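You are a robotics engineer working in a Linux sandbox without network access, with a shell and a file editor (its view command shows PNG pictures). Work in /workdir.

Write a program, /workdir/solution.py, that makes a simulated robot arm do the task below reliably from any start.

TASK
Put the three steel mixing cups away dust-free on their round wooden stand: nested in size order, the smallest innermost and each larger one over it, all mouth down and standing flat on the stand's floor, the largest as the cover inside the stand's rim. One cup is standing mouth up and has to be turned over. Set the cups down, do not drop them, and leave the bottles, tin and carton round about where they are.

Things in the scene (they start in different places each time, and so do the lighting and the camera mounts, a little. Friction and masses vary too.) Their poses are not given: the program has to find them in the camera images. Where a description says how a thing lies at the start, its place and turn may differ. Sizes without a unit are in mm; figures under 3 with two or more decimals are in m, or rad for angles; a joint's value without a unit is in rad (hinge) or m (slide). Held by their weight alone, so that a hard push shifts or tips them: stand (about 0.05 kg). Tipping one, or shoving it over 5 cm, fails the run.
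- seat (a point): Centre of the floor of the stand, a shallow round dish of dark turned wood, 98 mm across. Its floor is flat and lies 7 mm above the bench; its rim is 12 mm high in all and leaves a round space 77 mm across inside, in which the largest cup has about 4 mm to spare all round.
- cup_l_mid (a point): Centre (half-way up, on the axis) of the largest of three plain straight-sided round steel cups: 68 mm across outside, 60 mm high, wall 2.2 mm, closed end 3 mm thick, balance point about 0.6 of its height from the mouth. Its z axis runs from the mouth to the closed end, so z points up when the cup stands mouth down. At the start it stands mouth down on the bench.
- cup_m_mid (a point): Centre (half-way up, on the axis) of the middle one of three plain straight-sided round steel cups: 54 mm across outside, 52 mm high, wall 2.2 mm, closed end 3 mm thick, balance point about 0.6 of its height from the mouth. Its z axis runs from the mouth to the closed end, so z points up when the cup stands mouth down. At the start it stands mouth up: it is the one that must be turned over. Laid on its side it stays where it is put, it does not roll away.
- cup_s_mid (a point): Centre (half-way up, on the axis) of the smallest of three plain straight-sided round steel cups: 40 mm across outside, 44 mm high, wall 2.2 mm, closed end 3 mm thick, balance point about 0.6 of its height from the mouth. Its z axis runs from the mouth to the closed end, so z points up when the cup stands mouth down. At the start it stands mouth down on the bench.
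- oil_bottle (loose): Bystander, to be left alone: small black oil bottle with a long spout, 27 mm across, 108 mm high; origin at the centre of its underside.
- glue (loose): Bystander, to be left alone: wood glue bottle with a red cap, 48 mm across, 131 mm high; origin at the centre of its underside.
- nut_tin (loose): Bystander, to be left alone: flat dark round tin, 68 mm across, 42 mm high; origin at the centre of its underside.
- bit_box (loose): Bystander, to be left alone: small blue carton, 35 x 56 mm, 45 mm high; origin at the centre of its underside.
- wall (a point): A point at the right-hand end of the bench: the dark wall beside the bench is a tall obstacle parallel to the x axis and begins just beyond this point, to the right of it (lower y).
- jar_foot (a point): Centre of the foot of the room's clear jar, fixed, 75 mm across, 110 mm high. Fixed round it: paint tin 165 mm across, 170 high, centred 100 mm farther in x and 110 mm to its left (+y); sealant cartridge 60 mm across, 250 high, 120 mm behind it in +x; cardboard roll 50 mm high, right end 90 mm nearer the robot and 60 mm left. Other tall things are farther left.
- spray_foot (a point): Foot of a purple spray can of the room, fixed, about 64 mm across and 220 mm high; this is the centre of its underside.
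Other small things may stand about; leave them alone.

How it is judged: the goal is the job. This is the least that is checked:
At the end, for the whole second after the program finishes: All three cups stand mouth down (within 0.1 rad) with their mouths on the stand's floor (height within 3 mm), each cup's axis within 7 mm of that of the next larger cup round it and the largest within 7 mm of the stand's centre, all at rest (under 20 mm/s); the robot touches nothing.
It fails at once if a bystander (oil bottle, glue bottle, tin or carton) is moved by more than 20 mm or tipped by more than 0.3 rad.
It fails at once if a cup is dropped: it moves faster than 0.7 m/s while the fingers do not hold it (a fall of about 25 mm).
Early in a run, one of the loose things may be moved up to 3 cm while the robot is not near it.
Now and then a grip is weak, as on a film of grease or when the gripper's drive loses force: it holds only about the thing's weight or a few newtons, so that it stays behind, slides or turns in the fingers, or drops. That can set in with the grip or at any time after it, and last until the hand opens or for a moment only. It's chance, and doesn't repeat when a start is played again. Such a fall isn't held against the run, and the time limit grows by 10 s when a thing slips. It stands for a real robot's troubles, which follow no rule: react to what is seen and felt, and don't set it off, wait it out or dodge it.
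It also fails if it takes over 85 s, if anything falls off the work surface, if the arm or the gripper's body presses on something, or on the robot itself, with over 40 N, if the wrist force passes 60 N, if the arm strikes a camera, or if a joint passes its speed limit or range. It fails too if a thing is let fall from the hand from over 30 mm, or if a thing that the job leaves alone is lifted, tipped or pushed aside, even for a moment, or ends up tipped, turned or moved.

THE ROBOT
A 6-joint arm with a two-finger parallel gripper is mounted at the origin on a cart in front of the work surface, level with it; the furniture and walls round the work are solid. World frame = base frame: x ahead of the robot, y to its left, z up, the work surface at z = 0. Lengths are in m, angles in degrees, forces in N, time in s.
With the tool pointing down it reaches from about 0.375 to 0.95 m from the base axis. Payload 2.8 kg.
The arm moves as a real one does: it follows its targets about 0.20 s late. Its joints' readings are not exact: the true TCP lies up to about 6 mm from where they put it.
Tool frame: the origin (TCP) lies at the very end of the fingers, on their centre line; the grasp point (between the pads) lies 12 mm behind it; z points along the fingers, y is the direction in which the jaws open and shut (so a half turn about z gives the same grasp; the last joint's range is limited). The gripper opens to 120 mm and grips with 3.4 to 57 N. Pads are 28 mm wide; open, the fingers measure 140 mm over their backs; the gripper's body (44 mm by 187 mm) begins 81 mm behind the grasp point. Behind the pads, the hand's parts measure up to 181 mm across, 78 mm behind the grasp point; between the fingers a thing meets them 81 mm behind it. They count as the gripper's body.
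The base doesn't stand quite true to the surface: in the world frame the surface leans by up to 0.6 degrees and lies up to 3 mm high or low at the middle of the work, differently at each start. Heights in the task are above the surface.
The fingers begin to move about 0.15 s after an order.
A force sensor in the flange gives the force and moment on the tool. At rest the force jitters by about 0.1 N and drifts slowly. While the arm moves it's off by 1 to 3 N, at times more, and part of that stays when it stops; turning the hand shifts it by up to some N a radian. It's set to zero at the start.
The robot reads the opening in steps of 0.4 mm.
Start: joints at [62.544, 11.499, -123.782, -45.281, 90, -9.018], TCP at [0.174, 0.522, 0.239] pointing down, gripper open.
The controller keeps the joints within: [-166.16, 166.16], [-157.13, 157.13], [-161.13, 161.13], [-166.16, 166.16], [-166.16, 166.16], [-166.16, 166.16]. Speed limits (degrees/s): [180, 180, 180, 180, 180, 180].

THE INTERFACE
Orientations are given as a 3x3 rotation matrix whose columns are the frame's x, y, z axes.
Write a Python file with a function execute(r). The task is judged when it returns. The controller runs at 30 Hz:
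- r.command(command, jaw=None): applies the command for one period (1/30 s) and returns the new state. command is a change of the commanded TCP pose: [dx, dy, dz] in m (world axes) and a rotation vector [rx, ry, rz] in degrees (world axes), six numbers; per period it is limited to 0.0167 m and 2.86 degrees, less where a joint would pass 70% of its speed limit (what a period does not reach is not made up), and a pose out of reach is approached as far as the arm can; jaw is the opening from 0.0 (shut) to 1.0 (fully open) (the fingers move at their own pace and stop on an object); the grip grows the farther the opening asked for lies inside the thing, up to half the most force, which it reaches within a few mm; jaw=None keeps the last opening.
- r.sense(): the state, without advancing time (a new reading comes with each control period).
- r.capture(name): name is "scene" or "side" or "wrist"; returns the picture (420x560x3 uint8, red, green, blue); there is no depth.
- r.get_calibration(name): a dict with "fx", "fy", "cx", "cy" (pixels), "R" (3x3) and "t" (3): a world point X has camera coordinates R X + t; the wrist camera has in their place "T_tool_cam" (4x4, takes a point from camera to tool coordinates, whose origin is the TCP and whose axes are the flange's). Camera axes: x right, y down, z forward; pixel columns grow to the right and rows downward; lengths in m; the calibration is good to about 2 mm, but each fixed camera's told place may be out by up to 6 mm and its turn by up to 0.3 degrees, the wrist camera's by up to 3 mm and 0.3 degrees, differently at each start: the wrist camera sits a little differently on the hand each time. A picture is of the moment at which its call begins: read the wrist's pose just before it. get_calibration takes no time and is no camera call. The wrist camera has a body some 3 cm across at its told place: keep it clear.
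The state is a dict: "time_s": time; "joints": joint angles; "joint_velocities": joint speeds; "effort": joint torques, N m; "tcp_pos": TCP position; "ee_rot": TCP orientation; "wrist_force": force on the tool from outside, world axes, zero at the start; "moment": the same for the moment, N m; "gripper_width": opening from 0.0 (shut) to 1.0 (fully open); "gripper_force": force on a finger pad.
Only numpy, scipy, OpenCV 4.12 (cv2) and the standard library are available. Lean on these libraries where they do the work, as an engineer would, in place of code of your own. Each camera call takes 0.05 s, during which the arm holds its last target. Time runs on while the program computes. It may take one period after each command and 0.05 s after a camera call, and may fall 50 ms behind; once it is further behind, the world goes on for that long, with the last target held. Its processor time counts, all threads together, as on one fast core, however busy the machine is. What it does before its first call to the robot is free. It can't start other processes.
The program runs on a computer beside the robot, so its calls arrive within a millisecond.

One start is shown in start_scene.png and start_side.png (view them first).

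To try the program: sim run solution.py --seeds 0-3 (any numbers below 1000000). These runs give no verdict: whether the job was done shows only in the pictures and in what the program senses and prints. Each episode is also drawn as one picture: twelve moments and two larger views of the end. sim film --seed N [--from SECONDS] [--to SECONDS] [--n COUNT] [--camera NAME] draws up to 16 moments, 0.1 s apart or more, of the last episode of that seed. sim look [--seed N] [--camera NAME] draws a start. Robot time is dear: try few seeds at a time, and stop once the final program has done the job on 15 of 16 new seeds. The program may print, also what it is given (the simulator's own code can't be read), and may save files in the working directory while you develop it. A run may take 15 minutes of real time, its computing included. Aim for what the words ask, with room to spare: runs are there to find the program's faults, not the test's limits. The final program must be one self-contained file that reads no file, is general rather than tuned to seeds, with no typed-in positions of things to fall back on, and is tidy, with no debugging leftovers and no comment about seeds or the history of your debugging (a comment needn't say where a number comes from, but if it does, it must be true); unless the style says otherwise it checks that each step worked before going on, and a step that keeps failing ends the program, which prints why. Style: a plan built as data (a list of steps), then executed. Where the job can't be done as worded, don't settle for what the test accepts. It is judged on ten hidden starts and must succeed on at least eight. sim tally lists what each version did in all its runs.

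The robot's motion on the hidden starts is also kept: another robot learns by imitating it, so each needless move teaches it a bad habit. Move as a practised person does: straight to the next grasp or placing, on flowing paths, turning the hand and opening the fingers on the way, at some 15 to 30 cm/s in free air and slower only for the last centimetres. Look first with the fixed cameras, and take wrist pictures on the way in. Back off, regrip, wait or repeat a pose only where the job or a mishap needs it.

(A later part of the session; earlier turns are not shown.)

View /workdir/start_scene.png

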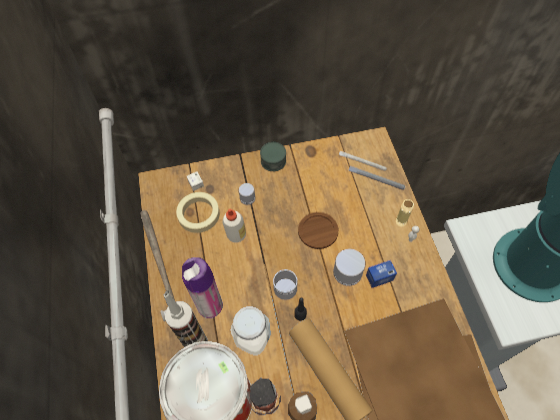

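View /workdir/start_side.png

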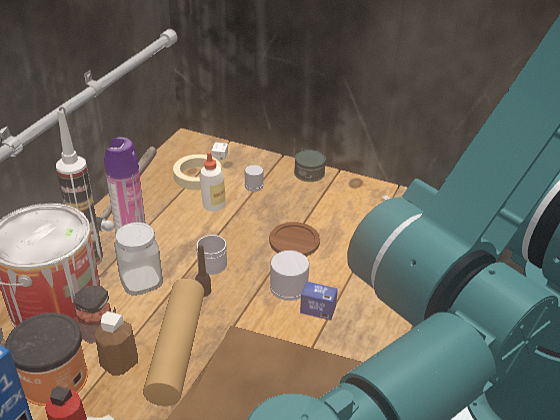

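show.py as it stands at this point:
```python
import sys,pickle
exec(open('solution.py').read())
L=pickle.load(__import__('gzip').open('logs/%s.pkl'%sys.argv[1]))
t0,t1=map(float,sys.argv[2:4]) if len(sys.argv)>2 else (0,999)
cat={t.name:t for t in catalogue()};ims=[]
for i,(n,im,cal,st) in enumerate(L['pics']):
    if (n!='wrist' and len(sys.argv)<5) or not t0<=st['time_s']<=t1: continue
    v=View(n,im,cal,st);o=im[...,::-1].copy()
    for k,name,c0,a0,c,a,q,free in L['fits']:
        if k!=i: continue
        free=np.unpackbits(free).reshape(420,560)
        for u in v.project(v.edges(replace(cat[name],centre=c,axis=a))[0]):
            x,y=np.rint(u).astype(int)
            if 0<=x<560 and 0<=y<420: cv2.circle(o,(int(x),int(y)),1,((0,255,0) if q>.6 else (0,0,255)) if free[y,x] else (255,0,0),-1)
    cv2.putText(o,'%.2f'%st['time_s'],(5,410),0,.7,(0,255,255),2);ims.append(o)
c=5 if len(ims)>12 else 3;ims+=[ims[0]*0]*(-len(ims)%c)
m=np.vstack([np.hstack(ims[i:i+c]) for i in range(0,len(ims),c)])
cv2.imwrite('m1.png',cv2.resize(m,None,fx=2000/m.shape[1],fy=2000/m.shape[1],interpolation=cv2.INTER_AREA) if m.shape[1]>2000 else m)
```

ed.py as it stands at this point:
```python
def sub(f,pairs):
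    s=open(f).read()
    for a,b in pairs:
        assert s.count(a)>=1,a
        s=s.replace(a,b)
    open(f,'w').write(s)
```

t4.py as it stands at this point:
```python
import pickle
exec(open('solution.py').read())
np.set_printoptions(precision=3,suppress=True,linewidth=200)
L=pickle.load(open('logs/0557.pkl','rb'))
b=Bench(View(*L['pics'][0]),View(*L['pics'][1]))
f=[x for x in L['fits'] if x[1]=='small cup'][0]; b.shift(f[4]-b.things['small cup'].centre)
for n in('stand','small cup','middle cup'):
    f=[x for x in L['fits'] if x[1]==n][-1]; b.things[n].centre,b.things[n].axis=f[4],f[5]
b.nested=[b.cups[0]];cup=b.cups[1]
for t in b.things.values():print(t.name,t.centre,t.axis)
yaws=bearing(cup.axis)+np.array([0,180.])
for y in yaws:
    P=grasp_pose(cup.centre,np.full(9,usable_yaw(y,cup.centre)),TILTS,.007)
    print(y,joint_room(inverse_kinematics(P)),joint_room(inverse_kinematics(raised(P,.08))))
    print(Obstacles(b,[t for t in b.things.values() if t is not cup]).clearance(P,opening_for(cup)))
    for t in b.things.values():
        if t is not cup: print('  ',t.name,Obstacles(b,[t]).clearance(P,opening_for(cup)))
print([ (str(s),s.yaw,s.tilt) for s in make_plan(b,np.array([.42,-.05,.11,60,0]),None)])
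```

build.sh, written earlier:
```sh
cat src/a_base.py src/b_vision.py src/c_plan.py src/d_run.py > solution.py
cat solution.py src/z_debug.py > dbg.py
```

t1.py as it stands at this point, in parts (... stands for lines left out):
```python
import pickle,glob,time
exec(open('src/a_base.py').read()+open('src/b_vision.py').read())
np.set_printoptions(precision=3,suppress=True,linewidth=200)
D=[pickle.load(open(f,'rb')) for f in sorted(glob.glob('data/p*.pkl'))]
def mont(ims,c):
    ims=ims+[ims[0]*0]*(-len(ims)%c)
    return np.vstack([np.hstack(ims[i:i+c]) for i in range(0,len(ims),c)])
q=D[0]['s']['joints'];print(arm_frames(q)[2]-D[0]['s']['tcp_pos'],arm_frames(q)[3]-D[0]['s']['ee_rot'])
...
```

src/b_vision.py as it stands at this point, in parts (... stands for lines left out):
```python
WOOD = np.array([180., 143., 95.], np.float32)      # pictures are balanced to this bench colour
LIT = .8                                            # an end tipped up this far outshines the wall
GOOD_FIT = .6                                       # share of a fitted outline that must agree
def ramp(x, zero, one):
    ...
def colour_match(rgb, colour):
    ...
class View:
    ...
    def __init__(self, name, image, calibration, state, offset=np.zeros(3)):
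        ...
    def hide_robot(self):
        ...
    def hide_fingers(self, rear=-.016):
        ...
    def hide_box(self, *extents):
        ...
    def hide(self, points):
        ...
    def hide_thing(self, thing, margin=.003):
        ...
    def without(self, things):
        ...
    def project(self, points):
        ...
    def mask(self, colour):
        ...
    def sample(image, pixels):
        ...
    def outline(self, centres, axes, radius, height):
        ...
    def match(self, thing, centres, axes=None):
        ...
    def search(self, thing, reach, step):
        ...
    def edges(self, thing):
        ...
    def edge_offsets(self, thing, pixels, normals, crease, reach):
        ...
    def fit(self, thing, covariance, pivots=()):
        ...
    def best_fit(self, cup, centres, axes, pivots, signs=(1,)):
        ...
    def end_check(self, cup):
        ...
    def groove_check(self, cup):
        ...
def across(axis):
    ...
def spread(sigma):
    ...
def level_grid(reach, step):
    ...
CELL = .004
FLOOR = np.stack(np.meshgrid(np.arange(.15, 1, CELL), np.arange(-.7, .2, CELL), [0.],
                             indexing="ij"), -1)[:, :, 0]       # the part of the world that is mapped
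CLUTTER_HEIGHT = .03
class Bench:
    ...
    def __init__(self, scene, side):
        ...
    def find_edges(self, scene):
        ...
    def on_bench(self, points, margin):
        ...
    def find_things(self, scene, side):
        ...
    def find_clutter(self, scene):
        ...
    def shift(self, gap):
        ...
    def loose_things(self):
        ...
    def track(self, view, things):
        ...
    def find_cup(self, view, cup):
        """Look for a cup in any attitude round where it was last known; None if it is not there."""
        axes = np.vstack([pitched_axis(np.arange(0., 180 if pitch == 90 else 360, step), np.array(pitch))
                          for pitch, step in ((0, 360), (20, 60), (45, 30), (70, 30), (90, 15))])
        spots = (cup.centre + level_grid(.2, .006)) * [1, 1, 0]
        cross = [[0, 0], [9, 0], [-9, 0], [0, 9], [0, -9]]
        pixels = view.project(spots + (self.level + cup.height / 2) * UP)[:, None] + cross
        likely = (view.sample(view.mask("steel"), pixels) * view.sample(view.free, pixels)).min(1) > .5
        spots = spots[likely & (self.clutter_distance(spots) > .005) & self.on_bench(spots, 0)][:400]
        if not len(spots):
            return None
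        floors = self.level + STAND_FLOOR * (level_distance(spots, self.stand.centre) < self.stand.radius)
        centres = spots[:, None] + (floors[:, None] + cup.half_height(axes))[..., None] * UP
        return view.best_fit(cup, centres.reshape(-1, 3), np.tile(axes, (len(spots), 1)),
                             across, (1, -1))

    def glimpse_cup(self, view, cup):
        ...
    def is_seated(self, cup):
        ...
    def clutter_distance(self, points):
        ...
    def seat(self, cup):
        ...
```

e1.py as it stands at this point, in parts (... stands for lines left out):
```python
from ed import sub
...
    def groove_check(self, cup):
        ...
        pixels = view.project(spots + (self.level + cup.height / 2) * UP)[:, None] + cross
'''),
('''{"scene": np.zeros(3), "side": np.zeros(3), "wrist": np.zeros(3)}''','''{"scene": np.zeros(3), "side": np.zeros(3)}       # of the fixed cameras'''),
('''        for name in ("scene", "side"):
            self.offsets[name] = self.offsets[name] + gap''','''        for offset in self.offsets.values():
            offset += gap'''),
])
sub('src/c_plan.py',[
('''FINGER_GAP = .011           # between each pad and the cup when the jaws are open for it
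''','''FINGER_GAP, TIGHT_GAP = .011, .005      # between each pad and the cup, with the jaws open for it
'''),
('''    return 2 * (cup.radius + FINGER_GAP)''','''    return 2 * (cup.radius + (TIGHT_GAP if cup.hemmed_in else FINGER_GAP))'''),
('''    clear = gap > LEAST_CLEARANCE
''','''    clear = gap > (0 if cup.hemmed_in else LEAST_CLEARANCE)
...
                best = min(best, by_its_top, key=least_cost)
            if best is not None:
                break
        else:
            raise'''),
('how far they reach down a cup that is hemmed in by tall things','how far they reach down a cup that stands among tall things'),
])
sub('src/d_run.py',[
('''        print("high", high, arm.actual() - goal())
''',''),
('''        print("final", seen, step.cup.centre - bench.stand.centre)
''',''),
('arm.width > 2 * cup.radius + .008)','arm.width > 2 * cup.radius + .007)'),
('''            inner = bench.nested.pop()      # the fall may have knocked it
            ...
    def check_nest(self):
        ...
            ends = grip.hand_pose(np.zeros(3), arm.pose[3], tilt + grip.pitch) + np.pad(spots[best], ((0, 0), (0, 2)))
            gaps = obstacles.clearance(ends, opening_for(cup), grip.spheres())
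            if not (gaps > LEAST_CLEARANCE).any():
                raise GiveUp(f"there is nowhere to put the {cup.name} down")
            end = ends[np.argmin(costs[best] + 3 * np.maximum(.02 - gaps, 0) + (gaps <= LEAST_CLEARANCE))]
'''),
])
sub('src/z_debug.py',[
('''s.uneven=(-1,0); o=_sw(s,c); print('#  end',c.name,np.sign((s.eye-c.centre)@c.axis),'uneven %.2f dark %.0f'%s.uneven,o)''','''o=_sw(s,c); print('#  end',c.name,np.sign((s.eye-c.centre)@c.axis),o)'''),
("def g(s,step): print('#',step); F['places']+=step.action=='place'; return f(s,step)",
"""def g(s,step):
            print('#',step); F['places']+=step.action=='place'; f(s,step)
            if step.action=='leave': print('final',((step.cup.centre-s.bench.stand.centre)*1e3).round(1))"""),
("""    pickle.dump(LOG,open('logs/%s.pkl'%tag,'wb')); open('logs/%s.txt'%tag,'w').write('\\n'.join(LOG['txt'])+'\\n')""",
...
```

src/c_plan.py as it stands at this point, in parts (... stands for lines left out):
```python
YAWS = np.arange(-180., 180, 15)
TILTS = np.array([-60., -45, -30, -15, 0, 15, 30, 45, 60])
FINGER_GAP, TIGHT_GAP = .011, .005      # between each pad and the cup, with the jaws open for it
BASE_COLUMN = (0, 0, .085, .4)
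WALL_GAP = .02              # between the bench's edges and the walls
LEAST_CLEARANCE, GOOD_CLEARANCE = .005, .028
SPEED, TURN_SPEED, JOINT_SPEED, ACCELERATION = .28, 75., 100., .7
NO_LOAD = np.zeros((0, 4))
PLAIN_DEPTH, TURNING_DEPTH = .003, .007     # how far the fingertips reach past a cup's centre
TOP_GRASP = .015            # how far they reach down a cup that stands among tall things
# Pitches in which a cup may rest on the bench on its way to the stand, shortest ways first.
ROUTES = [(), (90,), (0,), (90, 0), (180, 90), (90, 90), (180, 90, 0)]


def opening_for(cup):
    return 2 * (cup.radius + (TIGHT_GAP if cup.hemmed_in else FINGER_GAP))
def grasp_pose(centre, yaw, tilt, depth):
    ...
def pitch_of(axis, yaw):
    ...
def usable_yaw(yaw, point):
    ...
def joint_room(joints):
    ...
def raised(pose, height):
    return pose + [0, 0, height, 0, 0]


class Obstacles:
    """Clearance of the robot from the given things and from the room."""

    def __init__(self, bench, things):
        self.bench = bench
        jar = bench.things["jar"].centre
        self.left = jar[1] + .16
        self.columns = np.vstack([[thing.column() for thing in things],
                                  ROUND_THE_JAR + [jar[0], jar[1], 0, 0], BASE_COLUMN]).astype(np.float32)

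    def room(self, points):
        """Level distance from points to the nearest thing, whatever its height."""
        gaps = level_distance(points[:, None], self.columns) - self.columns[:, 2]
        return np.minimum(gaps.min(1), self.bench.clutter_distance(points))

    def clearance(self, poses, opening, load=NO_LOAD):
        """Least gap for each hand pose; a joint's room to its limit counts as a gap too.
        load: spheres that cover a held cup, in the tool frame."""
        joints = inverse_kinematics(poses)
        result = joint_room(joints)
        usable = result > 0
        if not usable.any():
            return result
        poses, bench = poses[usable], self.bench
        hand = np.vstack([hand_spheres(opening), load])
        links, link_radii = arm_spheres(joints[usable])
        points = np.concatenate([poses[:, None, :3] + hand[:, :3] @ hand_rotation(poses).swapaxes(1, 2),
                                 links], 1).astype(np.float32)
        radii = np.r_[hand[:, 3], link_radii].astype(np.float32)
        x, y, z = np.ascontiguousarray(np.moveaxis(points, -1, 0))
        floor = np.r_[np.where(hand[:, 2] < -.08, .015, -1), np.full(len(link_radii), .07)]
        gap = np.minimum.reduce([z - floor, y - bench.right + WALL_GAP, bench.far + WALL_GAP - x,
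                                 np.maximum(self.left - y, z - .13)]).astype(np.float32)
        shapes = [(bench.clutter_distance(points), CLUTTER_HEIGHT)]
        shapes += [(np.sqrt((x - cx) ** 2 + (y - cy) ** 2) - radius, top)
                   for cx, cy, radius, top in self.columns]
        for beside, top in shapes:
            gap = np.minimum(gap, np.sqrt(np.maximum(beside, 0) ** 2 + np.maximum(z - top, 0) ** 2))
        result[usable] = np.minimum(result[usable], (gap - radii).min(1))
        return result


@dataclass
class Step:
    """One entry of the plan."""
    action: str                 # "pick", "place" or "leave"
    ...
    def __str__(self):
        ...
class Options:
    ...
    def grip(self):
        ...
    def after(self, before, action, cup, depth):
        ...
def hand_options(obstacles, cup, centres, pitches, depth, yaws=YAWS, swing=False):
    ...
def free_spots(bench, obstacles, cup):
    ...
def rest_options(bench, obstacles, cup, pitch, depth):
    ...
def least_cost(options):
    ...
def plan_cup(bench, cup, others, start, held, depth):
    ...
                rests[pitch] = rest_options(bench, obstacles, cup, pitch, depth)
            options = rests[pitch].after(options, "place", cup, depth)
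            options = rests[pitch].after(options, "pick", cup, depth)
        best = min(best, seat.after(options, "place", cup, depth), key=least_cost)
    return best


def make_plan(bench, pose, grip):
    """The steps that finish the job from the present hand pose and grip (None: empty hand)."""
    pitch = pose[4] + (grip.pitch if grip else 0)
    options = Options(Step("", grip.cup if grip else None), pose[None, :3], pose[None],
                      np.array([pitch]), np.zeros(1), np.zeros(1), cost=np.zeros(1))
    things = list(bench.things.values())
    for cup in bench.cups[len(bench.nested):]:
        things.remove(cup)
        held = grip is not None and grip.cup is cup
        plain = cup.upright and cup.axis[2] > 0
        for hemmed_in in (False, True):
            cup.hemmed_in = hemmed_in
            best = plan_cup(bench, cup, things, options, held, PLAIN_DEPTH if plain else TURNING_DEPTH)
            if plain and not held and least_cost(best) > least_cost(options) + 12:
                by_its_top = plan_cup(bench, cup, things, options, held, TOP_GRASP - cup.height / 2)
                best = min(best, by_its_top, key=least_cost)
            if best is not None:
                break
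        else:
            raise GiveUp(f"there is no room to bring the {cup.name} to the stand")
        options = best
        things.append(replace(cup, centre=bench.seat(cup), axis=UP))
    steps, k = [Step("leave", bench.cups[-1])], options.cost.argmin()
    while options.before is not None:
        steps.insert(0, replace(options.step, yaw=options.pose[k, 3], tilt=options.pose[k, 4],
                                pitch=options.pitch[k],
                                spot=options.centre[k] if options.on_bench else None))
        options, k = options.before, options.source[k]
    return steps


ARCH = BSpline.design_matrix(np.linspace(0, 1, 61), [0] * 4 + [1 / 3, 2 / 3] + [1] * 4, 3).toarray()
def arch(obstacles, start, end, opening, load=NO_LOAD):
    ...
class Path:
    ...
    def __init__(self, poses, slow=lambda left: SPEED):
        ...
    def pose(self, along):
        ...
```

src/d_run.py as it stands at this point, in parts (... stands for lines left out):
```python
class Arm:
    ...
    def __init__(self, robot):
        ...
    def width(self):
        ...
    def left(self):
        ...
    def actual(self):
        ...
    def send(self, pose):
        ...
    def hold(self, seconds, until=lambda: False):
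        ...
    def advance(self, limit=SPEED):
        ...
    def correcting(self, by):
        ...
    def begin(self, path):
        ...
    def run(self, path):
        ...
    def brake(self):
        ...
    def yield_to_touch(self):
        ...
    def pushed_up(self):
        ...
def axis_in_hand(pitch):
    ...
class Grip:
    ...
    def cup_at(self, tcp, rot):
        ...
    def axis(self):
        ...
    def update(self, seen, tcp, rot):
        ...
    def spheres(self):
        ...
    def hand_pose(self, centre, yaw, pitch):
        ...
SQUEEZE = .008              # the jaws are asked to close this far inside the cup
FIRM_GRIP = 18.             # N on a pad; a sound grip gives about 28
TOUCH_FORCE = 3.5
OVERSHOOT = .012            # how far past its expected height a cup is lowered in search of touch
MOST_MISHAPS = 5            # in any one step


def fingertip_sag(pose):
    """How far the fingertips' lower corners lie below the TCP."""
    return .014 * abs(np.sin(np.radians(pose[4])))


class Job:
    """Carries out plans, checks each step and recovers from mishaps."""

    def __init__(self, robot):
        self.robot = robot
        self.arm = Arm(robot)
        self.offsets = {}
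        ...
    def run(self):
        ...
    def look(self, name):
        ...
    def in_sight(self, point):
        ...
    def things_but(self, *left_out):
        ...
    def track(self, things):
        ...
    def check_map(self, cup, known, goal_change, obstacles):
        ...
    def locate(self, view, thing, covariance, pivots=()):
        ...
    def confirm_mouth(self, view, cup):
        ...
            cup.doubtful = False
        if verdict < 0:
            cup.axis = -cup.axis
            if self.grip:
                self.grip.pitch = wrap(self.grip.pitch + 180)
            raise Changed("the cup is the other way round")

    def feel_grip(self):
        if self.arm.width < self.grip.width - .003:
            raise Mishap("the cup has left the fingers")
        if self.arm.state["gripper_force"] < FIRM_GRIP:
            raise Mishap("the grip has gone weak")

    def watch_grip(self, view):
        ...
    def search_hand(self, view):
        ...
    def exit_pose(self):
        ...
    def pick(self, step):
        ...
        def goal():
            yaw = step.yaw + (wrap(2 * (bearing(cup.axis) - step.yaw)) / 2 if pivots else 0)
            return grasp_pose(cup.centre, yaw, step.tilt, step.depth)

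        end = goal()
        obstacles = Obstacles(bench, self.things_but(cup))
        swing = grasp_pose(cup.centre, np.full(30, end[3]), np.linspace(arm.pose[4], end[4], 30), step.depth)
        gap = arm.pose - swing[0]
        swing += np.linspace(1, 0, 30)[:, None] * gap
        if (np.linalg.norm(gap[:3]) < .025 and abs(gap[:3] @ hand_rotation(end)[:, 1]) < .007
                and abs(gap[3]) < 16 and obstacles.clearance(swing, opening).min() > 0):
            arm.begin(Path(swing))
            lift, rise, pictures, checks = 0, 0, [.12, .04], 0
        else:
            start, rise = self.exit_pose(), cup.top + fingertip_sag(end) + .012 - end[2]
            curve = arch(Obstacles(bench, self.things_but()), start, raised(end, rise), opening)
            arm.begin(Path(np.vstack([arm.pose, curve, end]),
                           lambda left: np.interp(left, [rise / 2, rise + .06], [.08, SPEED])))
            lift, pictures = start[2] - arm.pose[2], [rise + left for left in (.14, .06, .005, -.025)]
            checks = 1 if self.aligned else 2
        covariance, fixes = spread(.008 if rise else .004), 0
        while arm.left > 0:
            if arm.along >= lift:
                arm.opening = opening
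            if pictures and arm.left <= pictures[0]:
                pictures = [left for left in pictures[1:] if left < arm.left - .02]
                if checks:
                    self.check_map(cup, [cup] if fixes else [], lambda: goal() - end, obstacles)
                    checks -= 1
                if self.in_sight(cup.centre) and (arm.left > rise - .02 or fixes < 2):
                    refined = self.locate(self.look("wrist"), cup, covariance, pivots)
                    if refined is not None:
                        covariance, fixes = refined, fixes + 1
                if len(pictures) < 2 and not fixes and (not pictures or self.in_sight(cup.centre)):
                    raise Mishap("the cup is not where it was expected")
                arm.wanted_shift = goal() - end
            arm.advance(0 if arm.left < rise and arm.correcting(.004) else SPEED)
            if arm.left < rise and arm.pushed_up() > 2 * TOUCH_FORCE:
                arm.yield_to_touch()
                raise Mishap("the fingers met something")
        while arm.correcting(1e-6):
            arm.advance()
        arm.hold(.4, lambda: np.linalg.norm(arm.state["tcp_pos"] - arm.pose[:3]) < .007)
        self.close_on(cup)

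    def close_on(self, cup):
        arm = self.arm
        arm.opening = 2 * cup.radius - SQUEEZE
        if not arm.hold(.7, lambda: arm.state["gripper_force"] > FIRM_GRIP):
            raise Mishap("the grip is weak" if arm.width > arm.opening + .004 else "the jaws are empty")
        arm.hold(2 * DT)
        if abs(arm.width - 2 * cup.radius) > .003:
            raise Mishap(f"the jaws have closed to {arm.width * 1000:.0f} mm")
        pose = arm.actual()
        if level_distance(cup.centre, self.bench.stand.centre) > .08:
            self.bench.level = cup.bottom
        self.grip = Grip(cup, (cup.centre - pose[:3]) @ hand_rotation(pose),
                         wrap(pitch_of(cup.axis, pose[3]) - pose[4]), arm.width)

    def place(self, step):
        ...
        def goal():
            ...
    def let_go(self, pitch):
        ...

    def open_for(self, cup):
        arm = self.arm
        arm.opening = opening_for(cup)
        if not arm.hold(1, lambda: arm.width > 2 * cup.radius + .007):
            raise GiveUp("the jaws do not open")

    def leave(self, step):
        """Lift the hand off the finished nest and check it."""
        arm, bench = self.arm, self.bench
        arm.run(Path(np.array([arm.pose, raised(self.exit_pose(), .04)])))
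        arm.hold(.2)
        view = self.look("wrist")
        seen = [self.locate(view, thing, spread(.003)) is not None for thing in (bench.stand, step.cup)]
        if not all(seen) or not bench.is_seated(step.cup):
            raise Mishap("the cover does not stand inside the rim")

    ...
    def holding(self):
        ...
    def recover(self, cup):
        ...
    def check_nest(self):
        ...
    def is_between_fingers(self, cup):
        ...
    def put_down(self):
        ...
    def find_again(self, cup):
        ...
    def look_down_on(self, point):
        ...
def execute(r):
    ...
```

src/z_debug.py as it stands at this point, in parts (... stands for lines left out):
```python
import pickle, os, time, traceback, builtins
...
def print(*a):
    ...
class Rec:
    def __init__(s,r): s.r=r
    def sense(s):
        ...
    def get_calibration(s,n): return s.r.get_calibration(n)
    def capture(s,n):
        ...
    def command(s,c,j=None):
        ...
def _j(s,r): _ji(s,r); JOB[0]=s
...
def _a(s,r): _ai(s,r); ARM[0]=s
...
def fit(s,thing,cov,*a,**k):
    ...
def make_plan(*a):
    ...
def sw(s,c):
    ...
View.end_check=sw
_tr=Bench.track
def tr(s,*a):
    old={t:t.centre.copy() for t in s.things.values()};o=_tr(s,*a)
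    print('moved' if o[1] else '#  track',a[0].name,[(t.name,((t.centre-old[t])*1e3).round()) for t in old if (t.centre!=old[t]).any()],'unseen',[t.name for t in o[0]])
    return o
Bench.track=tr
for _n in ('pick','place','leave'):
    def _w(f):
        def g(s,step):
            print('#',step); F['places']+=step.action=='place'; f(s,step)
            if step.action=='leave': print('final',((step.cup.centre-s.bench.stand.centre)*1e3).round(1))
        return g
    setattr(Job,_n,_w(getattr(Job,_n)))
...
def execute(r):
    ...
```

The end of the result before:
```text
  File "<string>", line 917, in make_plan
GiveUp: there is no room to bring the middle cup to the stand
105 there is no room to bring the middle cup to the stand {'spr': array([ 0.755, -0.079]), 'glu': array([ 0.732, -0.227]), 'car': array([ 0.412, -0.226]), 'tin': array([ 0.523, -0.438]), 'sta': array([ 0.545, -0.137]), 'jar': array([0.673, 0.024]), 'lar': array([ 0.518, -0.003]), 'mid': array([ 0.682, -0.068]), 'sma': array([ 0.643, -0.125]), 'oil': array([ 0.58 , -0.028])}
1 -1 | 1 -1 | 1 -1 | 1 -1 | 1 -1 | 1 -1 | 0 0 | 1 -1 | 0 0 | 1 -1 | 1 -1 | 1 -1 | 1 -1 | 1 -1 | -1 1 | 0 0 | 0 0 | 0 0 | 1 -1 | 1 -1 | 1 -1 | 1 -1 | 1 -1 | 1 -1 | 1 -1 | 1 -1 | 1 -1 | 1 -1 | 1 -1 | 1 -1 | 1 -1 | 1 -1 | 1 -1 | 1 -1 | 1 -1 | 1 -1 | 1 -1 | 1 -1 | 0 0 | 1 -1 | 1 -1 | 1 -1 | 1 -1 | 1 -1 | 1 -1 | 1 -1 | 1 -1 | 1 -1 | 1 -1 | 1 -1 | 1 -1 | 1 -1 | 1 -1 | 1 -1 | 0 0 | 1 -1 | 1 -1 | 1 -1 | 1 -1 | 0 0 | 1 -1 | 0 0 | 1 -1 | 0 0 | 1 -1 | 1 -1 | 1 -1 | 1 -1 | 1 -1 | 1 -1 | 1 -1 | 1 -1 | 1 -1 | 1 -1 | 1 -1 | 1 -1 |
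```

```bash
cd /workdir && mv logs/* old/; sim run grease.py --seeds 19-21 | grep -v drawn; sim run drop.py --seeds 22-25 | grep -v drawn
```

```text
seed 19: ran (39.5 s, 1.27 s of it while the program computed)
  peaks (forces smoothed over 0.04 s; joint_speed as a share of its limit): {'wrist_N': 15.0, 'joint_speed': 0.55}
  printed:
    0.05 plan piS(59,0) plS(60,0) piM(45,45) plM(-135,-45) piM(-135,45) plM(-135,-45) piL(-165,0) plL(-165,0) leL(0,0)
    3.62 moved scene [('middle cup', array([-28.,   0.,   0.]))] unseen ['stand', 'small cup']
    5.42 plan plS(59,0) piM(60,45) plM(44,-45) piM(44,45) plM(-59,-45) piL(-45,0) plL(-44,0) leL(0,0)
    12.61 INJECT grease 1 u 0.70 [ 0.4944 -0.2661  0.0575 50.8153 -8.2673]
    13.22 place the middle cup on the bench: the cup is not seen between the fingers
    17.03 plan piS(45,0) plS(45,0) piM(35,45) plM(-60,-45) piL(-45,0) plL(-45,0) leL(0,0)
    31.12 place the large cup on the stand: the grip has gone weak
    32.60 plan piL(-44,0) plL(-44,0) leL(0,0)
    37.60 final [ 1.3 -0.8 31.1]
    log 4094
seed 20: ran (31.99 s, 1.09 s of it while the program computed)
  peaks (forces smoothed over 0.04 s; joint_speed as a share of its limit): {'wrist_N': 12.18, 'joint_speed': 0.4}
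  printed:
    0.05 plan piS(75,0) plS(60,0) piM(29,45) plM(30,-45) piM(30,45) plM(0,-45) piL(45,0) plL(60,0) leL(0,0)
    3.48 moved scene [('stand', array([-20., -10.,   0.]))] unseen ['carton', 'large cup', 'middle cup']
    4.88 plan plS(59,0) piM(29,45) plM(30,-45) piM(30,45) plM(30,-45) piL(45,0) plL(44,0) leL(0,0)
    12.57 INJECT grease 1 u 0.56 [ 0.4218 -0.2731  0.0575 29.6363  6.2265]
    13.37 place the middle cup on the bench: the cup has slid 5 mm and turned 6 degrees
    15.78 plan piM(28,45) plM(30,-45) piL(45,0) plL(44,0) leL(0,0)
    30.24 final [ 0.7 -1.7 30.9]
    log 7866
seed 21: ran (32.15 s, 0.9 s of it while the program computed)
  peaks (forces smoothed over 0.04 s; joint_speed as a share of its limit): {'wrist_N': 26.0, 'joint_speed': 0.55}
  printed:
    0.05 plan piS(29,0) plS(29,0) piM(30,45) plM(44,-45) piM(44,45) plM(-60,-45) piL(-60,0) plL(-45,0) leL(0,0)
    11.96 place the middle cup on the bench: the grip has gone weak
    13.18 INJECT grease 1 u 0.79 [  0.4389  -0.2361   0.0463  38.05   -33.8589]
    16.06 plan piM(38,45) plM(-60,-45) piL(-59,0) plL(-45,0) leL(0,0)
    30.39 final [ 1.1 -0.5 30.8]
    log 6251
3 run
seed 22: ran (36.29 s, 1.44 s of it while the program computed)
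  peaks (forces smoothed over 0.04 s; joint_speed as a share of its limit): {'wrist_N': 16.52, 'joint_speed': 0.41}
  printed:
    0.05 plan piS(74,0) plS(29,0) piM(60,-45) plM(59,45) piM(59,-45) plM(44,45) piL(29,0) plL(29,0) leL(0,0)
    4.17 moved scene [('large cup', array([-10.,  12.,   0.]))] unseen ['small cup']
    5.97 plan plS(30,0) piM(60,-45) plM(59,45) piM(59,-45) plM(45,45) piL(29,0) plL(30,0) leL(0,0)
    6.18 place the small cup on the stand: the grip has gone weak
    7.30 plan piS(74,0) plS(30,0) piM(60,-45) plM(59,45) piM(59,-45) plM(45,45) piL(29,0) plL(30,0) leL(0,0)
    15.44 INJECT drop 2 u 0.53 [ 0.4748 -0.2355  0.0531 59.9083 -6.4503]
    15.71 place the middle cup on the bench: the grip has gone weak
    18.07 plan piM(52,-45) plM(45,45) piL(29,0) plL(29,0) leL(0,0)
    27.59 place the large cup on the stand: the grip has gone weak
    29.07 plan piL(29,0) plL(14,0) leL(0,0)
    34.46 final [ 1.1 -0.4 31.5]
    log 5384
seed 23: ran (18.2 s, 1.03 s of it while the program computed)
  peaks (forces smoothed over 0.04 s; joint_speed as a share of its limit): {'wrist_N': 20.44, 'joint_speed': 0.3}
  printed:
    0.05 plan piS(-120,0) plS(-120,0) piM(-120,-45) plM(-165,45) piM(-165,-45) plM(-165,45) piL(-165,0) plL(-165,0) leL(0,0)
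    4.58 moved side [('small cup', array([-14., -10.,   0.]))] unseen []
    6.35 plan plS(-120,0) piM(-120,-45) plM(-165,45) piM(-165,-45) plM(-165,45) piL(-165,0) plL(-165,0) leL(0,0)
    14.27 INJECT drop 1 u 0.57 [   0.4524   -0.1533    0.1033 -140.7593   -1.2207]
    14.45 place the middle cup on the bench: the grip has gone weak
    16.52 Stopped: there is no room to bring the middle cup to the stand
    log 9385
seed 24: ran (38.53 s, 1.62 s of it while the program computed)
  peaks (forces smoothed over 0.04 s; joint_speed as a share of its limit): {'wrist_N': 23.97, 'joint_speed': 0.43}
  printed:
    0.05 plan piS(60,0) plS(60,0) piM(60,45) plM(29,-45) piM(29,45) plM(-135,-45) piL(-135,0) plL(-135,0) leL(0,0)
    3.82 moved scene [('carton', array([ 6., -6.,  0.])), ('large cup', array([24., -2.,  0.]))] unseen ['tin', 'small cup']
    5.62 plan plS(60,0) piM(75,45) plM(29,-45) piM(29,45) plM(-135,-45) piL(-135,0) plL(-135,0) leL(0,0)
    5.85 place the small cup on the stand: the grip has gone weak
    6.93 plan piS(59,0) plS(60,0) piM(75,45) plM(29,-45) piM(29,45) plM(-135,-45) piL(-135,0) plL(-135,0) leL(0,0)
    14.38 INJECT drop 2 u 0.57 [ 0.4985 -0.2241  0.0574 54.1906  3.342 ]
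    14.54 place the middle cup on the bench: the grip has gone weak
    16.88 plan piM(45,-45) plM(29,45) piM(29,-45) plM(45,45) piL(60,0) plL(59,0) leL(0,0)
    36.74 final [ 1.4 -0.7 31. ]
    log 9138
seed 25: ran (40.13 s, 2.98 s of it while the program computed)
  peaks (forces smoothed over 0.04 s; joint_speed as a share of its limit): {'wrist_N': 10.21, 'joint_speed': 0.47}
  printed:
    0.05 plan piS(-105,0) plS(-105,0) piM(-105,-45) plM(-135,45) piM(-135,-45) plM(-135,45) piM(-120,0) plM(-105,0) piL(-105,0) plL(-105,0) leL(0,0)
    5.06 moved side [('small cup', array([-16.,  20.,   0.]))] unseen []
    5.06 pick the small cup: something has been moved into the way
    5.34 plan piS(-165,0) plS(-105,0) piM(-105,-45) plM(-135,45) piM(-135,-45) plM(-135,45) piM(-120,0) plM(-105,0) piL(-105,0) plL(-105,0) leL(0,0)
    22.12 INJECT drop 2 u 0.58 [   0.4095   -0.2854    0.0566 -135.4463   -3.463 ]
    22.35 place the middle cup on the bench: the grip has gone weak
    24.75 plan piM(-135,0) plM(-105,0) piL(-105,0) plL(-105,0) leL(0,0)
    38.27 final [ 1.4 -0.6 31.7]
    log 8112
4 run
```

```bash
cd /workdir && tail -22 logs/9385.txt; sed -n '/INJECT/,/^19/p' logs/4094.txt; python3 show.py 4094 12 18.5; cp m1.png m2.png;  python3 show.py 9385 12 99
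```

View /workdir/m1.png

View /workdir/m2.png

```text
8.60 #  fit small cup [ 0.3903 -0.2144  0.0603] d [-0.  -0.1  0.1] da 0.2 sd [0.2 0.2 0.5] q 0.89
8.60 #  fit stand [ 0.3846 -0.2156  0.0078] d [1.  1.2 0.5] da 0.0 sd [0.2 0.2 0.7] q 1.00
9.85 # pick the middle cup
10.85 #  track scene [] unseen []
11.20 #  fit middle cup [ 0.4764 -0.0066  0.0275] d [0.7 2.6 2.2] da 0.0 sd [0.6 0.9 0.7] q 0.98
11.52 #  fit middle cup [ 0.4758 -0.0079  0.0274] d [-0.7 -1.4 -0. ] da 0.0 sd [0.4 0.7 0.5] q 0.99
12.70 # place the middle cup on the bench
13.00 #  fit middle cup [ 0.4782 -0.0074  0.0332] d [1.4 0.9 0.4] da 0.8 sd [0.3 0.3 0.1] q 0.91
13.68 #  fit middle cup [ 0.4669 -0.0552  0.1065] d [-0.1  0.1  0. ] da 0.1 sd [0.3 0.3 0.2] q 0.91
14.27 INJECT drop 1 u 0.57 [   0.4524   -0.1533    0.1033 -140.7593   -1.2207]
14.33 #  fit middle cup [ 0.451  -0.1668  0.1092] d [-0.2 -0.   0.7] da 1.1 sd [0.2 0.1 0.4] q 0.90
14.45 place the middle cup on the bench: the grip has gone weak
15.50 #  fit middle cup [ 0.4376 -0.2437  0.1155] d [-4.1 -2.3  2.6] da 2.2 sd [1.  1.8 4.7] q 0.06
16.52 #  fit stand [ 0.3835 -0.2161  0.0068] d [-1.1 -0.5 -1. ] da 0.0 sd [0.2 0.2 0.7] q 0.92
16.52 #  fit middle cup [ 0.4814 -0.3625  0.0281] d [-2.4 -1.2 -0.4] da 8.4 sd [0.2 0.5 1.1] q 0.92
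16.52 #  fit middle cup [ 0.4814 -0.3625  0.0281] d [-0. -0. -0.] da 0.0 sd [0.2 0.4 1.1] q 0.91
16.52 #  end middle cup 1.0 0
16.52 #  fit middle cup [ 0.4809 -0.3613  0.0312] d [-2.8  0.   2.8] da 7.7 sd [0.5 0.8 1.9] q 0.92
16.52 #  fit middle cup [ 0.4808 -0.3612  0.0315] d [-0.1  0.1  0.3] da 0.1 sd [0.5 0.7 1.7] q 0.92
16.52 #  end middle cup -1.0 0
16.52 #  end middle cup -1.0 -1.0
16.52 Stopped: there is no room to bring the middle cup to the stand
12.61 INJECT grease 1 u 0.70 [ 0.4944 -0.2661  0.0575 50.8153 -8.2673]
13.22 #  fit middle cup [ 0.4204 -0.2564  0.0618] d [ 0.7  0.1 -0.5] da 1.0 sd [1.8 1.6 1.5] q 0.23
13.22 #  fit middle cup [ 0.4249 -0.2553  0.0451] d [5.8 1.9 1.2] da 0.9 sd [1.6 1.3 0.9] q 0.35
13.22 #  fit middle cup [ 0.4262 -0.2545  0.0457] d [1.3 0.8 0.6] da 0.1 sd [1.2 1.1 0.7] q 0.36
13.22 place the middle cup on the bench: the cup is not seen between the fingers
13.34 #  fit middle cup [ 0.397  -0.2707  0.0421] d [-0.4 -0.9 -0.7] da 3.8 sd [1.  0.9 0.5] q 0.35
13.34 #  fit middle cup [ 0.3967 -0.2711  0.0416] d [-0.3 -0.3 -0.5] da 0.6 sd [1.1 1.1 0.6] q 0.36
14.09 #  fit middle cup [ 0.4119 -0.2547  0.0581] d [ 5.7  1.7 -2.2] da 6.9 sd [1.7 0.9 1.9] q 0.16
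15.64 #  fit middle cup [ 0.4378 -0.2463  0.0379] d [ 1.6 -1.9  4.7] da 8.1 sd [0.3 0.3 2.1] q 0.50
15.64 #  fit middle cup [ 0.439  -0.248   0.0391] d [ 1.3 -1.7  1.2] da 5.8 sd [0.3 0.3 1.8] q 0.55
15.64 #  fit middle cup [ 0.438  -0.2465  0.0383] d [ 1.8 -2.1  5. ] da 9.7 sd [0.5 0.7 2. ] q 0.51
15.64 #  fit middle cup [ 0.4386 -0.2475  0.0392] d [ 0.6 -0.9  0.9] da 3.0 sd [0.5 0.6 1.8] q 0.53
15.64 #  fit middle cup [ 0.4356 -0.2418  0.0335] d [-0.6  2.6  0.8] da 5.0 sd [0.4 0.4 1.8] q 0.36
15.64 #  fit middle cup [ 0.4341 -0.2402  0.0344] d [-1.5  1.6  0.9] da 3.9 sd [0.4 0.4 1.6] q 0.38
15.64 #  fit middle cup [ 0.4352 -0.2414  0.0336] d [-1.   3.   0.9] da 6.2 sd [0.6 0.5 2.3] q 0.35
15.64 #  fit middle cup [ 0.4341 -0.2399  0.0325] d [-1.1  1.5 -1.2] da 2.9 sd [0.5 0.4 1.9] q 0.39
15.64 #  fit middle cup [ 0.438  -0.2499  0.0271] d [ 1.8  0.5 -6.2] da 4.4 sd [0.2 0.3 2.1] q 0.52
15.64 #  fit middle cup [ 0.4382 -0.2497  0.0259] d [ 0.2  0.2 -1.1] da 0.7 sd [0.3 0.2 1.8] q 0.56
15.64 #  fit middle cup [ 0.4411 -0.2476  0.0258] d [ 4.9  2.8 -7.5] da 14.2 sd [0.2 0.2 1.7] q 0.85
15.64 #  fit middle cup [ 0.4399 -0.2485  0.0235] d [-1.2 -0.9 -2.3] da 5.0 sd [0.4 0.3 0.9] q 1.00
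15.64 #  end middle cup -1.0 0
15.64 #  end middle cup -1.0 0
15.75 #  fit small cup [ 0.4939 -0.1239  0.0254] d [0. 0. 0.] da 0.0 sd [3. 3. 3.] q 0.00
17.03 #  fit stand [ 0.4943 -0.123   0.0018] d [ 0.9  0.6 -0.6] da 0.0 sd [0.2 0.2 0.6] q 0.98
17.03 #  fit small cup [ 0.4947 -0.124   0.0281] d [ 0.8  5.9 -5.4] da 12.1 sd [1.2 0.2 1.2] q 1.00
17.03 #  fit small cup [ 0.4948 -0.1242  0.0283] d [ 0.1 -0.2  0.2] da 0.5 sd [2.2 2.  1.6] q 1.00
17.03 #  end small cup 1.0 1.0
17.03 #  fit small cup [ 0.4943 -0.1245  0.0245] d [ 0.4  5.4 -9.1] da 10.8 sd [0.2 0.2 1.1] q 1.00
17.03 #  fit small cup [ 0.4942 -0.1245  0.0242] d [-0.  -0.  -0.3] da 0.1 sd [0.3 0.2 1.1] q 1.00
17.03 #  end small cup 1.0 1.0
17.03 plan piS(45,0) plS(45,0) piM(35,45) plM(-60,-45) piL(-45,0) plL(-45,0) leL(0,0)
17.03 # pick the small cup
17.08 #  track scene [] unseen ['middle cup']
17.13 #  track side [] unseen []
17.18 #  fit small cup [ 0.4965 -0.1223  0.0263] d [ 1.6  1.9 -2. ] da 0.0 sd [0.2 0.1 1.1] q 1.00
17.50 #  fit small cup [ 0.4968 -0.1218  0.0264] d [0.3 0.5 0. ] da 0.0 sd [0.2 0.1 0.9] q 1.00
17.95 #  fit small cup [ 0.4963 -0.1223  0.0257] d [-0.5 -0.6 -0.6] da 0.0 sd [0.2 0.2 0.8] q 1.00
18.90 # place the small cup on the stand
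18.90 #  fit small cup [ 0.4935 -0.1224  0.0234] d [-2.9 -0.1 -2.4] da 1.2 sd [0.2 0.2 0.5] q 1.00
18.90 #  fit stand [ 0.4933 -0.1238  0.0037] d [-1.  -0.8  1.9] da 0.0 sd [0.2 0.2 0.8] q 0.86
18.95 #  track scene [] unseen ['carton', 'middle cup']
19.00 #  track side [] unseen ['middle cup']
```

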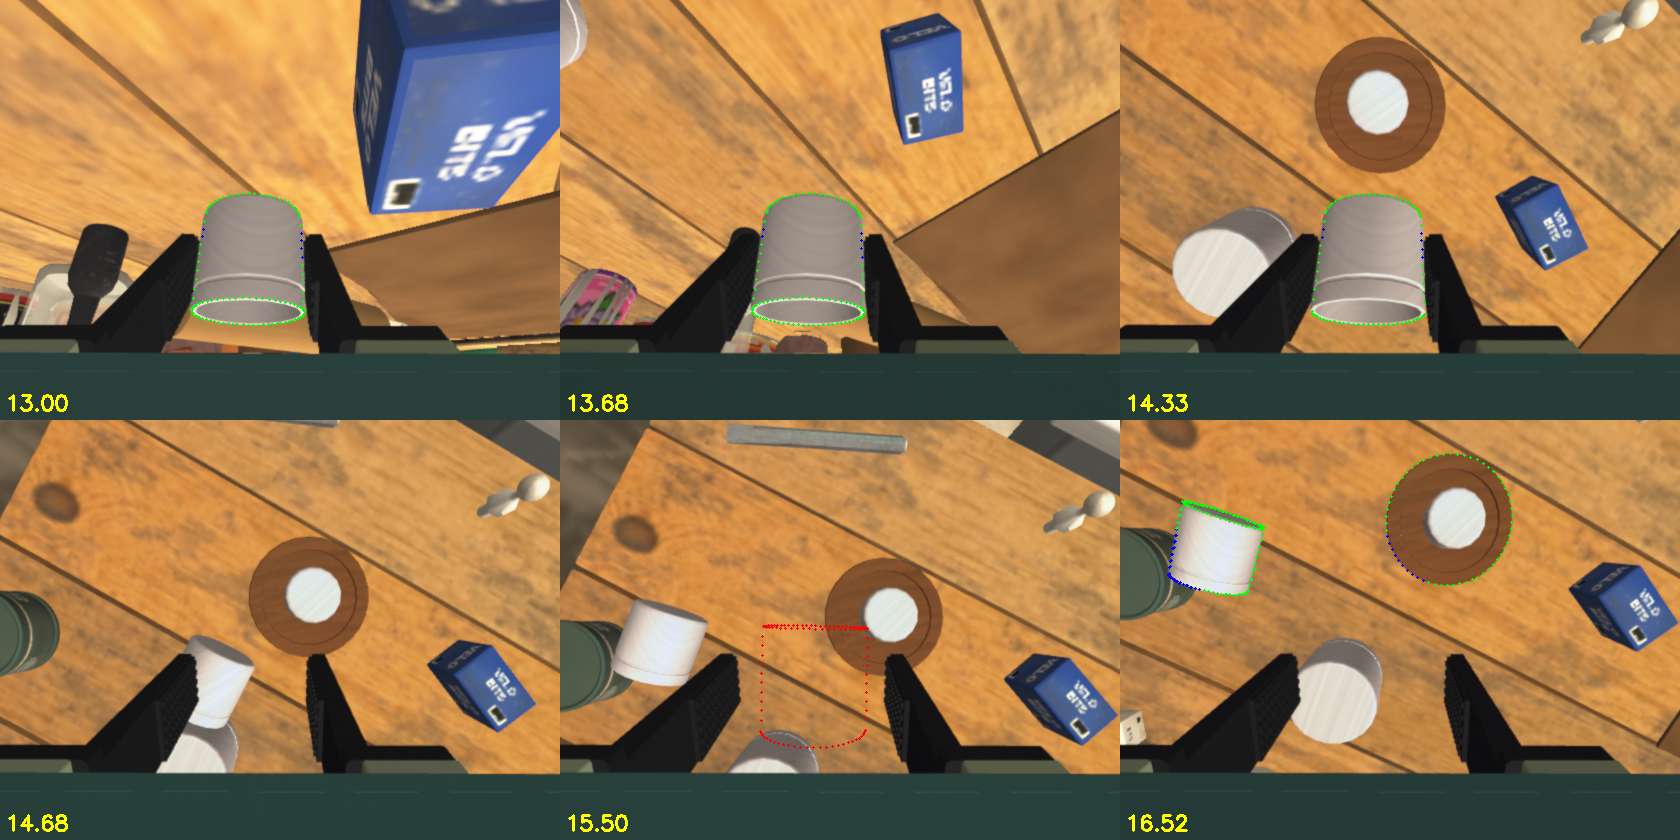

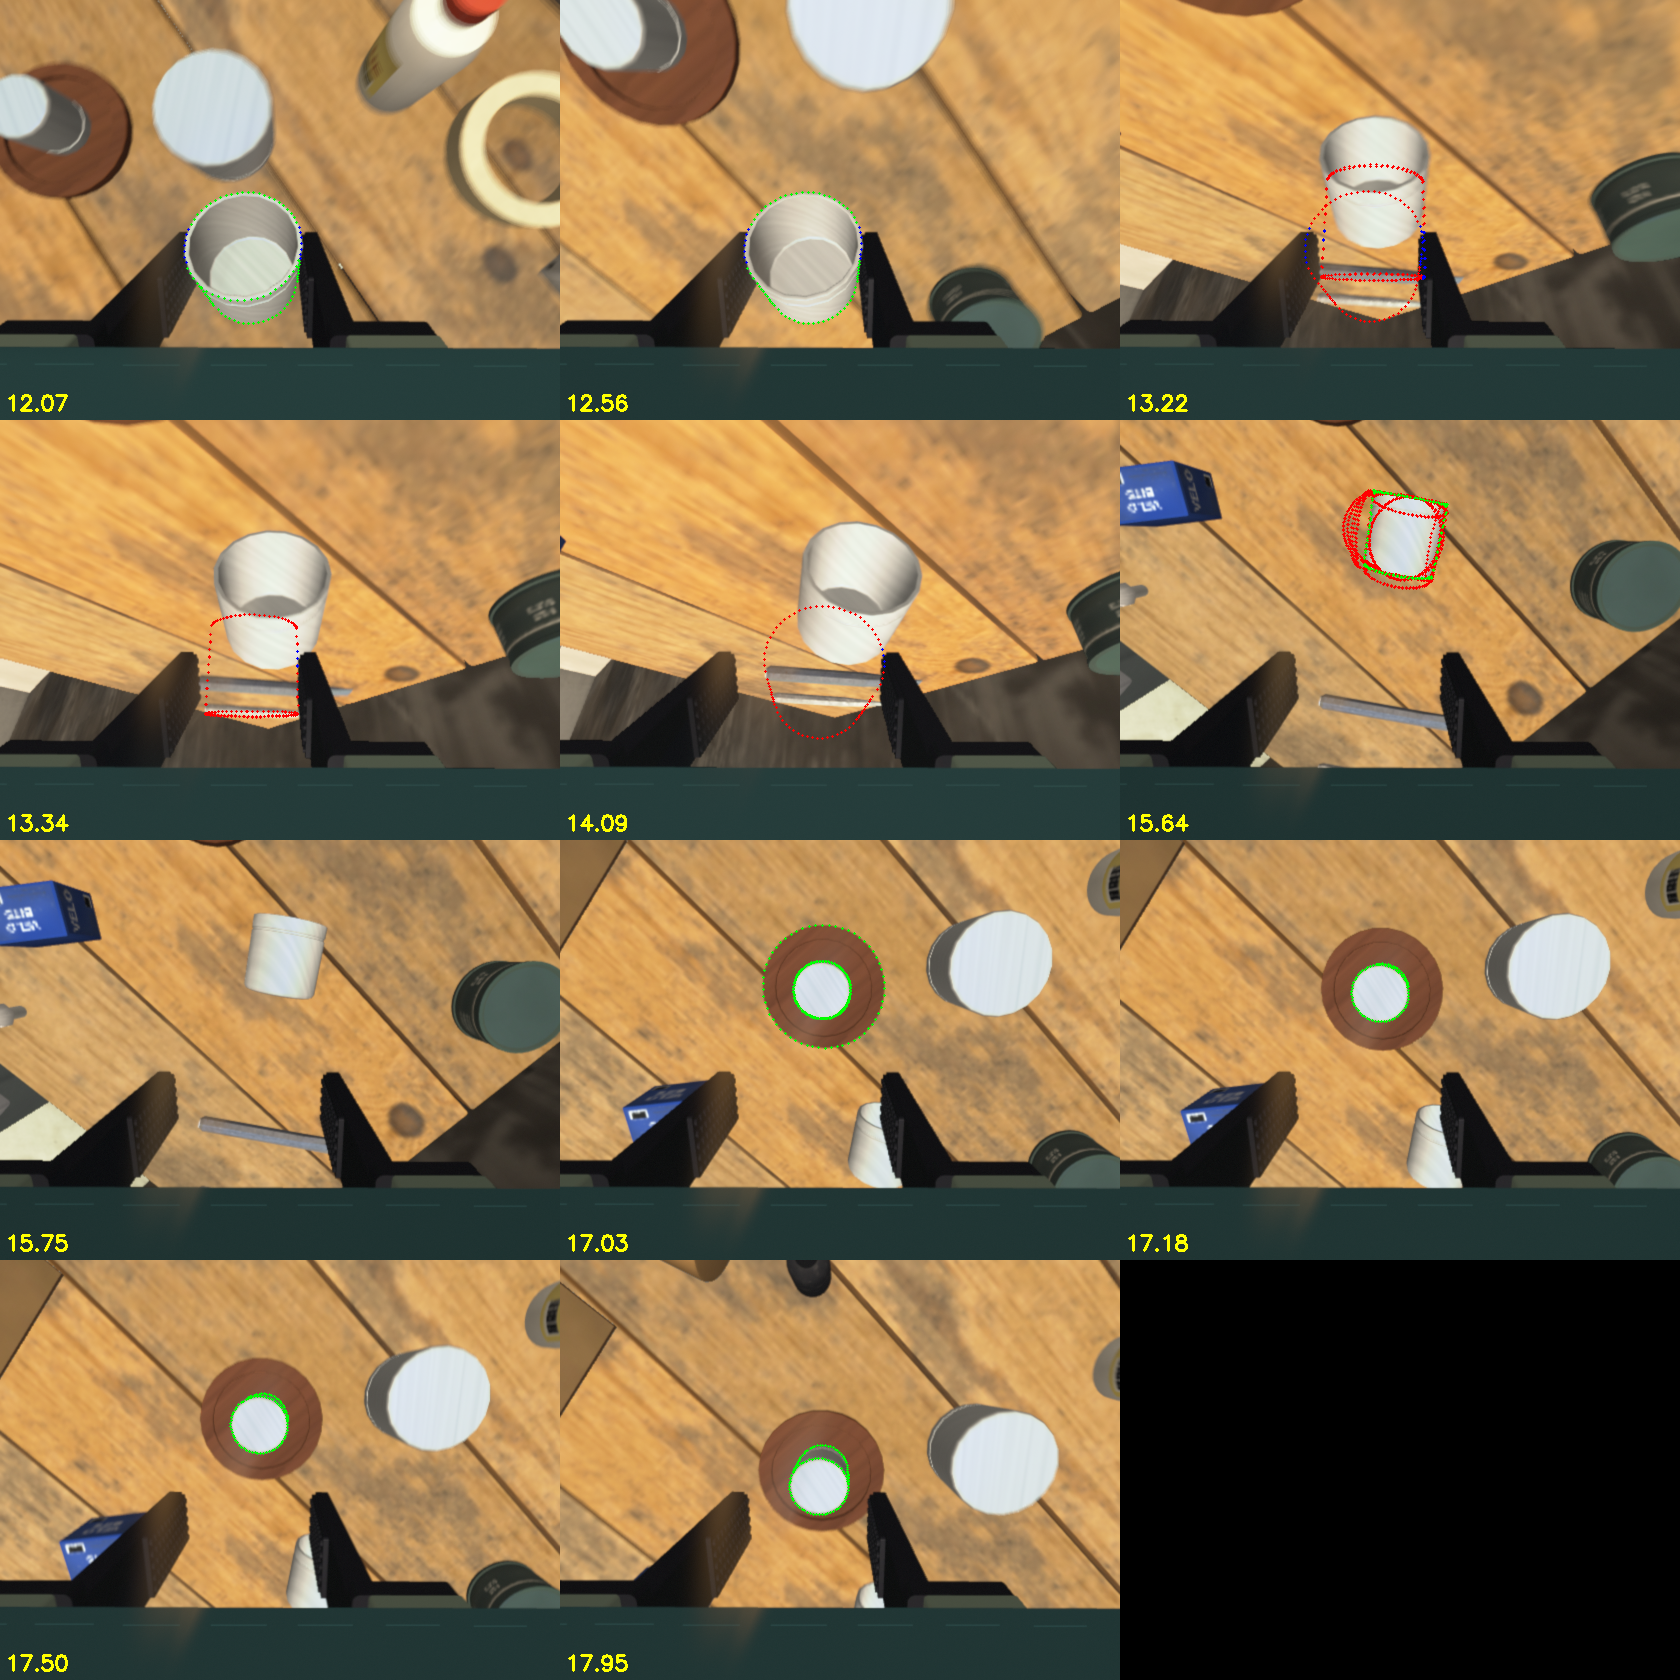

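```bash
cd /workdir && cat > e2.py <<'E'
from ed import sub
sub('src/b_vision.py',[
('''        return view.best_fit(cup, centres.reshape(-1, 3), np.tile(axes, (len(spots), 1)),
                             across, (1, -1))
''','''        seen = view.best_fit(cup, centres.reshape(-1, 3), np.tile(axes, (len(spots), 1)),
                             across, (1, -1))
        if seen is not None and abs(seen.axis[2]) > .95:    # from above, a slight lean is uncertain
            axis = np.sign(seen.axis[2]) * UP
            centre = seen.centre + cup.height / 2 * axis[2] * (seen.axis - axis)
            upright, _, agreement = view.fit(replace(seen, centre=centre, axis=axis), spread(.003))
            if agreement > .95:
                return upright
        return seen
'''),
])
sub('src/c_plan.py',[
('''    action: str                 # "pick", "place" or "leave"''','''    action: str                 # "pick", "place", "pull" or "leave"'''),
('''def make_plan(bench, pose, grip):
    """The steps that finish the job from the present hand pose and grip (None: empty hand)."""
''','''def plan_pull(bench, cup, others, pose):
    """A step that takes a lying cup by its ends and draws it away from what it has rolled
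    against; None if that gains no room."""
    obstacles = Obstacles(bench, others)
    yaws = usable_yaw(bearing(cup.axis) + np.array([-90., 90.]), cup.centre)
    spots = cup.centre + level_grid(.08, .01)
    lines = np.linspace(cup.centre, spots, 9)
    room = obstacles.room(lines.reshape(-1, 3)).reshape(9, -1)
    gain = np.minimum(room[-1], cup.radius + .045) - room[0] - .2 * level_distance(spots, cup.centre)
    passable = (room > min(room[0, 0] - .001, cup.column()[2] + .003)).all(0) & bench.on_bench(spots, .06)
    for yaw in sorted(yaws, key=lambda yaw: abs(yaw - pose[3])):
        poses = grasp_pose(lines, np.full(room.shape, yaw), np.zeros(room.shape), END_DEPTH)
        gaps = obstacles.clearance(poses.reshape(-1, 5), cup.height + 2 * FINGER_GAP).reshape(room.shape)
        worth = gain * (passable & (gaps > 0).all(0))
        if worth.max() > .005:
            return Step("pull", cup, yaw, depth=END_DEPTH, spot=spots[worth.argmax()])
    return None


def make_plan(bench, pose, grip):
    """The steps that finish the job from the present hand pose and grip (None: empty hand), or
    the one step that must first free a fallen cup."""
'''),
('''        else:
            raise GiveUp(f"there is no room to bring''','''        else:
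            pull = None if grip or cup.upright else plan_pull(
                bench, cup, [thing for thing in bench.things.values() if thing is not cup], pose)
            if pull:
                return [pull]
            raise GiveUp(f"there is no room to bring'''),
('''TOP_GRASP = .015 ''','''END_DEPTH = -.006           # the same for a lying cup that is taken by its ends
TOP_GRASP = .015 '''),
])
sub('src/d_run.py',[
('''    def close_on(self, cup):
        arm = self.arm
        arm.opening = 2 * cup.radius - SQUEEZE
''','''    def squeeze(self, width):
        """Close the jaws on something of this width and check the hold."""
        arm = self.arm
        arm.opening = width - SQUEEZE
'''),
('''        if abs(arm.width - 2 * cup.radius) > .003:
            raise Mishap(f"the jaws have closed to {arm.width * 1000:.0f} mm")
''','''        if abs(arm.width - width) > .003:
            raise Mishap(f"the jaws have closed to {arm.width * 1000:.0f} mm")

    def close_on(self, cup):
        arm = self.arm
        self.squeeze(2 * cup.radius)
'''),
('''    def leave(self, step):''','''    def pull(self, step):
        """Take a lying cup by its ends and draw it just above the bench to a roomier spot."""
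        arm, cup = self.arm, step.cup
        opening, rise = cup.height + 2 * FINGER_GAP, cup.radius + .012
        start, end = (grasp_pose(centre, step.yaw, 0., step.depth) for centre in (cup.centre, step.spot))
        curve = arch(Obstacles(self.bench, self.things_but()), self.exit_pose(), raised(start, rise), opening)
        arm.begin(Path(np.vstack([arm.pose, curve, start]), closing_in(rise)))
        arm.opening = opening
        while arm.left > 0:
            arm.advance()
            self.feel_way(rise)
        arm.hold(.2)
        self.squeeze(cup.height)
        arm.run(Path(np.array([start, raised(start, .004), raised(end, .004), end]), lambda left: .1))
        arm.hold(.2)
        cup.centre, arm.opening = step.spot, opening
        if not arm.hold(1, lambda: arm.width > opening - .008):
            raise GiveUp("the jaws do not open")
        if not self.is_between_fingers(cup):
            raise Mishap("the cup has stayed behind")

    def leave(self, step):'''),
('''            arm.begin(Path(np.vstack([arm.pose, curve, end]),
                           lambda left: np.interp(left, [rise / 2, rise + .06], [.08, SPEED])))
''','''            arm.begin(Path(np.vstack([arm.pose, curve, end]), closing_in(rise)))
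'''),
('''            if arm.left < rise and arm.pushed_up() > 2 * TOUCH_FORCE:
                arm.yield_to_touch()
                raise Mishap("the fingers met something")
''','''            self.feel_way(rise)
'''),
('''    def feel_grip(self):''','''    def feel_way(self, rise):
        if self.arm.left < rise and self.arm.pushed_up() > 2 * TOUCH_FORCE:
            self.arm.yield_to_touch()
            raise Mishap("the fingers met something")

    def feel_grip(self):'''),
('''class Job:''','''def closing_in(rise):
    """Speed by distance to go, for open fingers that come down round a cup from this height."""
    return lambda left: np.interp(left, [rise / 2, rise + .06], [.08, SPEED])


class Job:'''),
])
sub('src/z_debug.py',[("('pick','place','leave')","('pick','place','leave','pull')")])
E
python3 e2.py && sh build.sh && sed -i "s#logs/0557#old/0557#" t4.py && python3 t4.py 2>&1 | tail -1; grep -n "swing = " -A8 src/d_run.py
```

```text
[('pull the middle cup', np.float64(-11.17564223350891), 0.0)]
314:        swing = grasp_pose(cup.centre, np.full(30, end[3]), np.linspace(arm.pose[4], end[4], 30), step.depth)
315-        gap = arm.pose - swing[0]
316-        swing += np.linspace(1, 0, 30)[:, None] * gap
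317-        if (np.linalg.norm(gap[:3]) < .025 and abs(gap[:3] @ hand_rotation(end)[:, 1]) < .007
318-                and abs(gap[3]) < 16 and obstacles.clearance(swing, opening).min() > 0):
319-            arm.begin(Path(swing))
320-            lift, rise, pictures, checks = 0, 0, [.12, .04], 0
321-        else:
322-            start, rise = self.exit_pose(), cup.top + fingertip_sag(end) + .012 - end[2]
```

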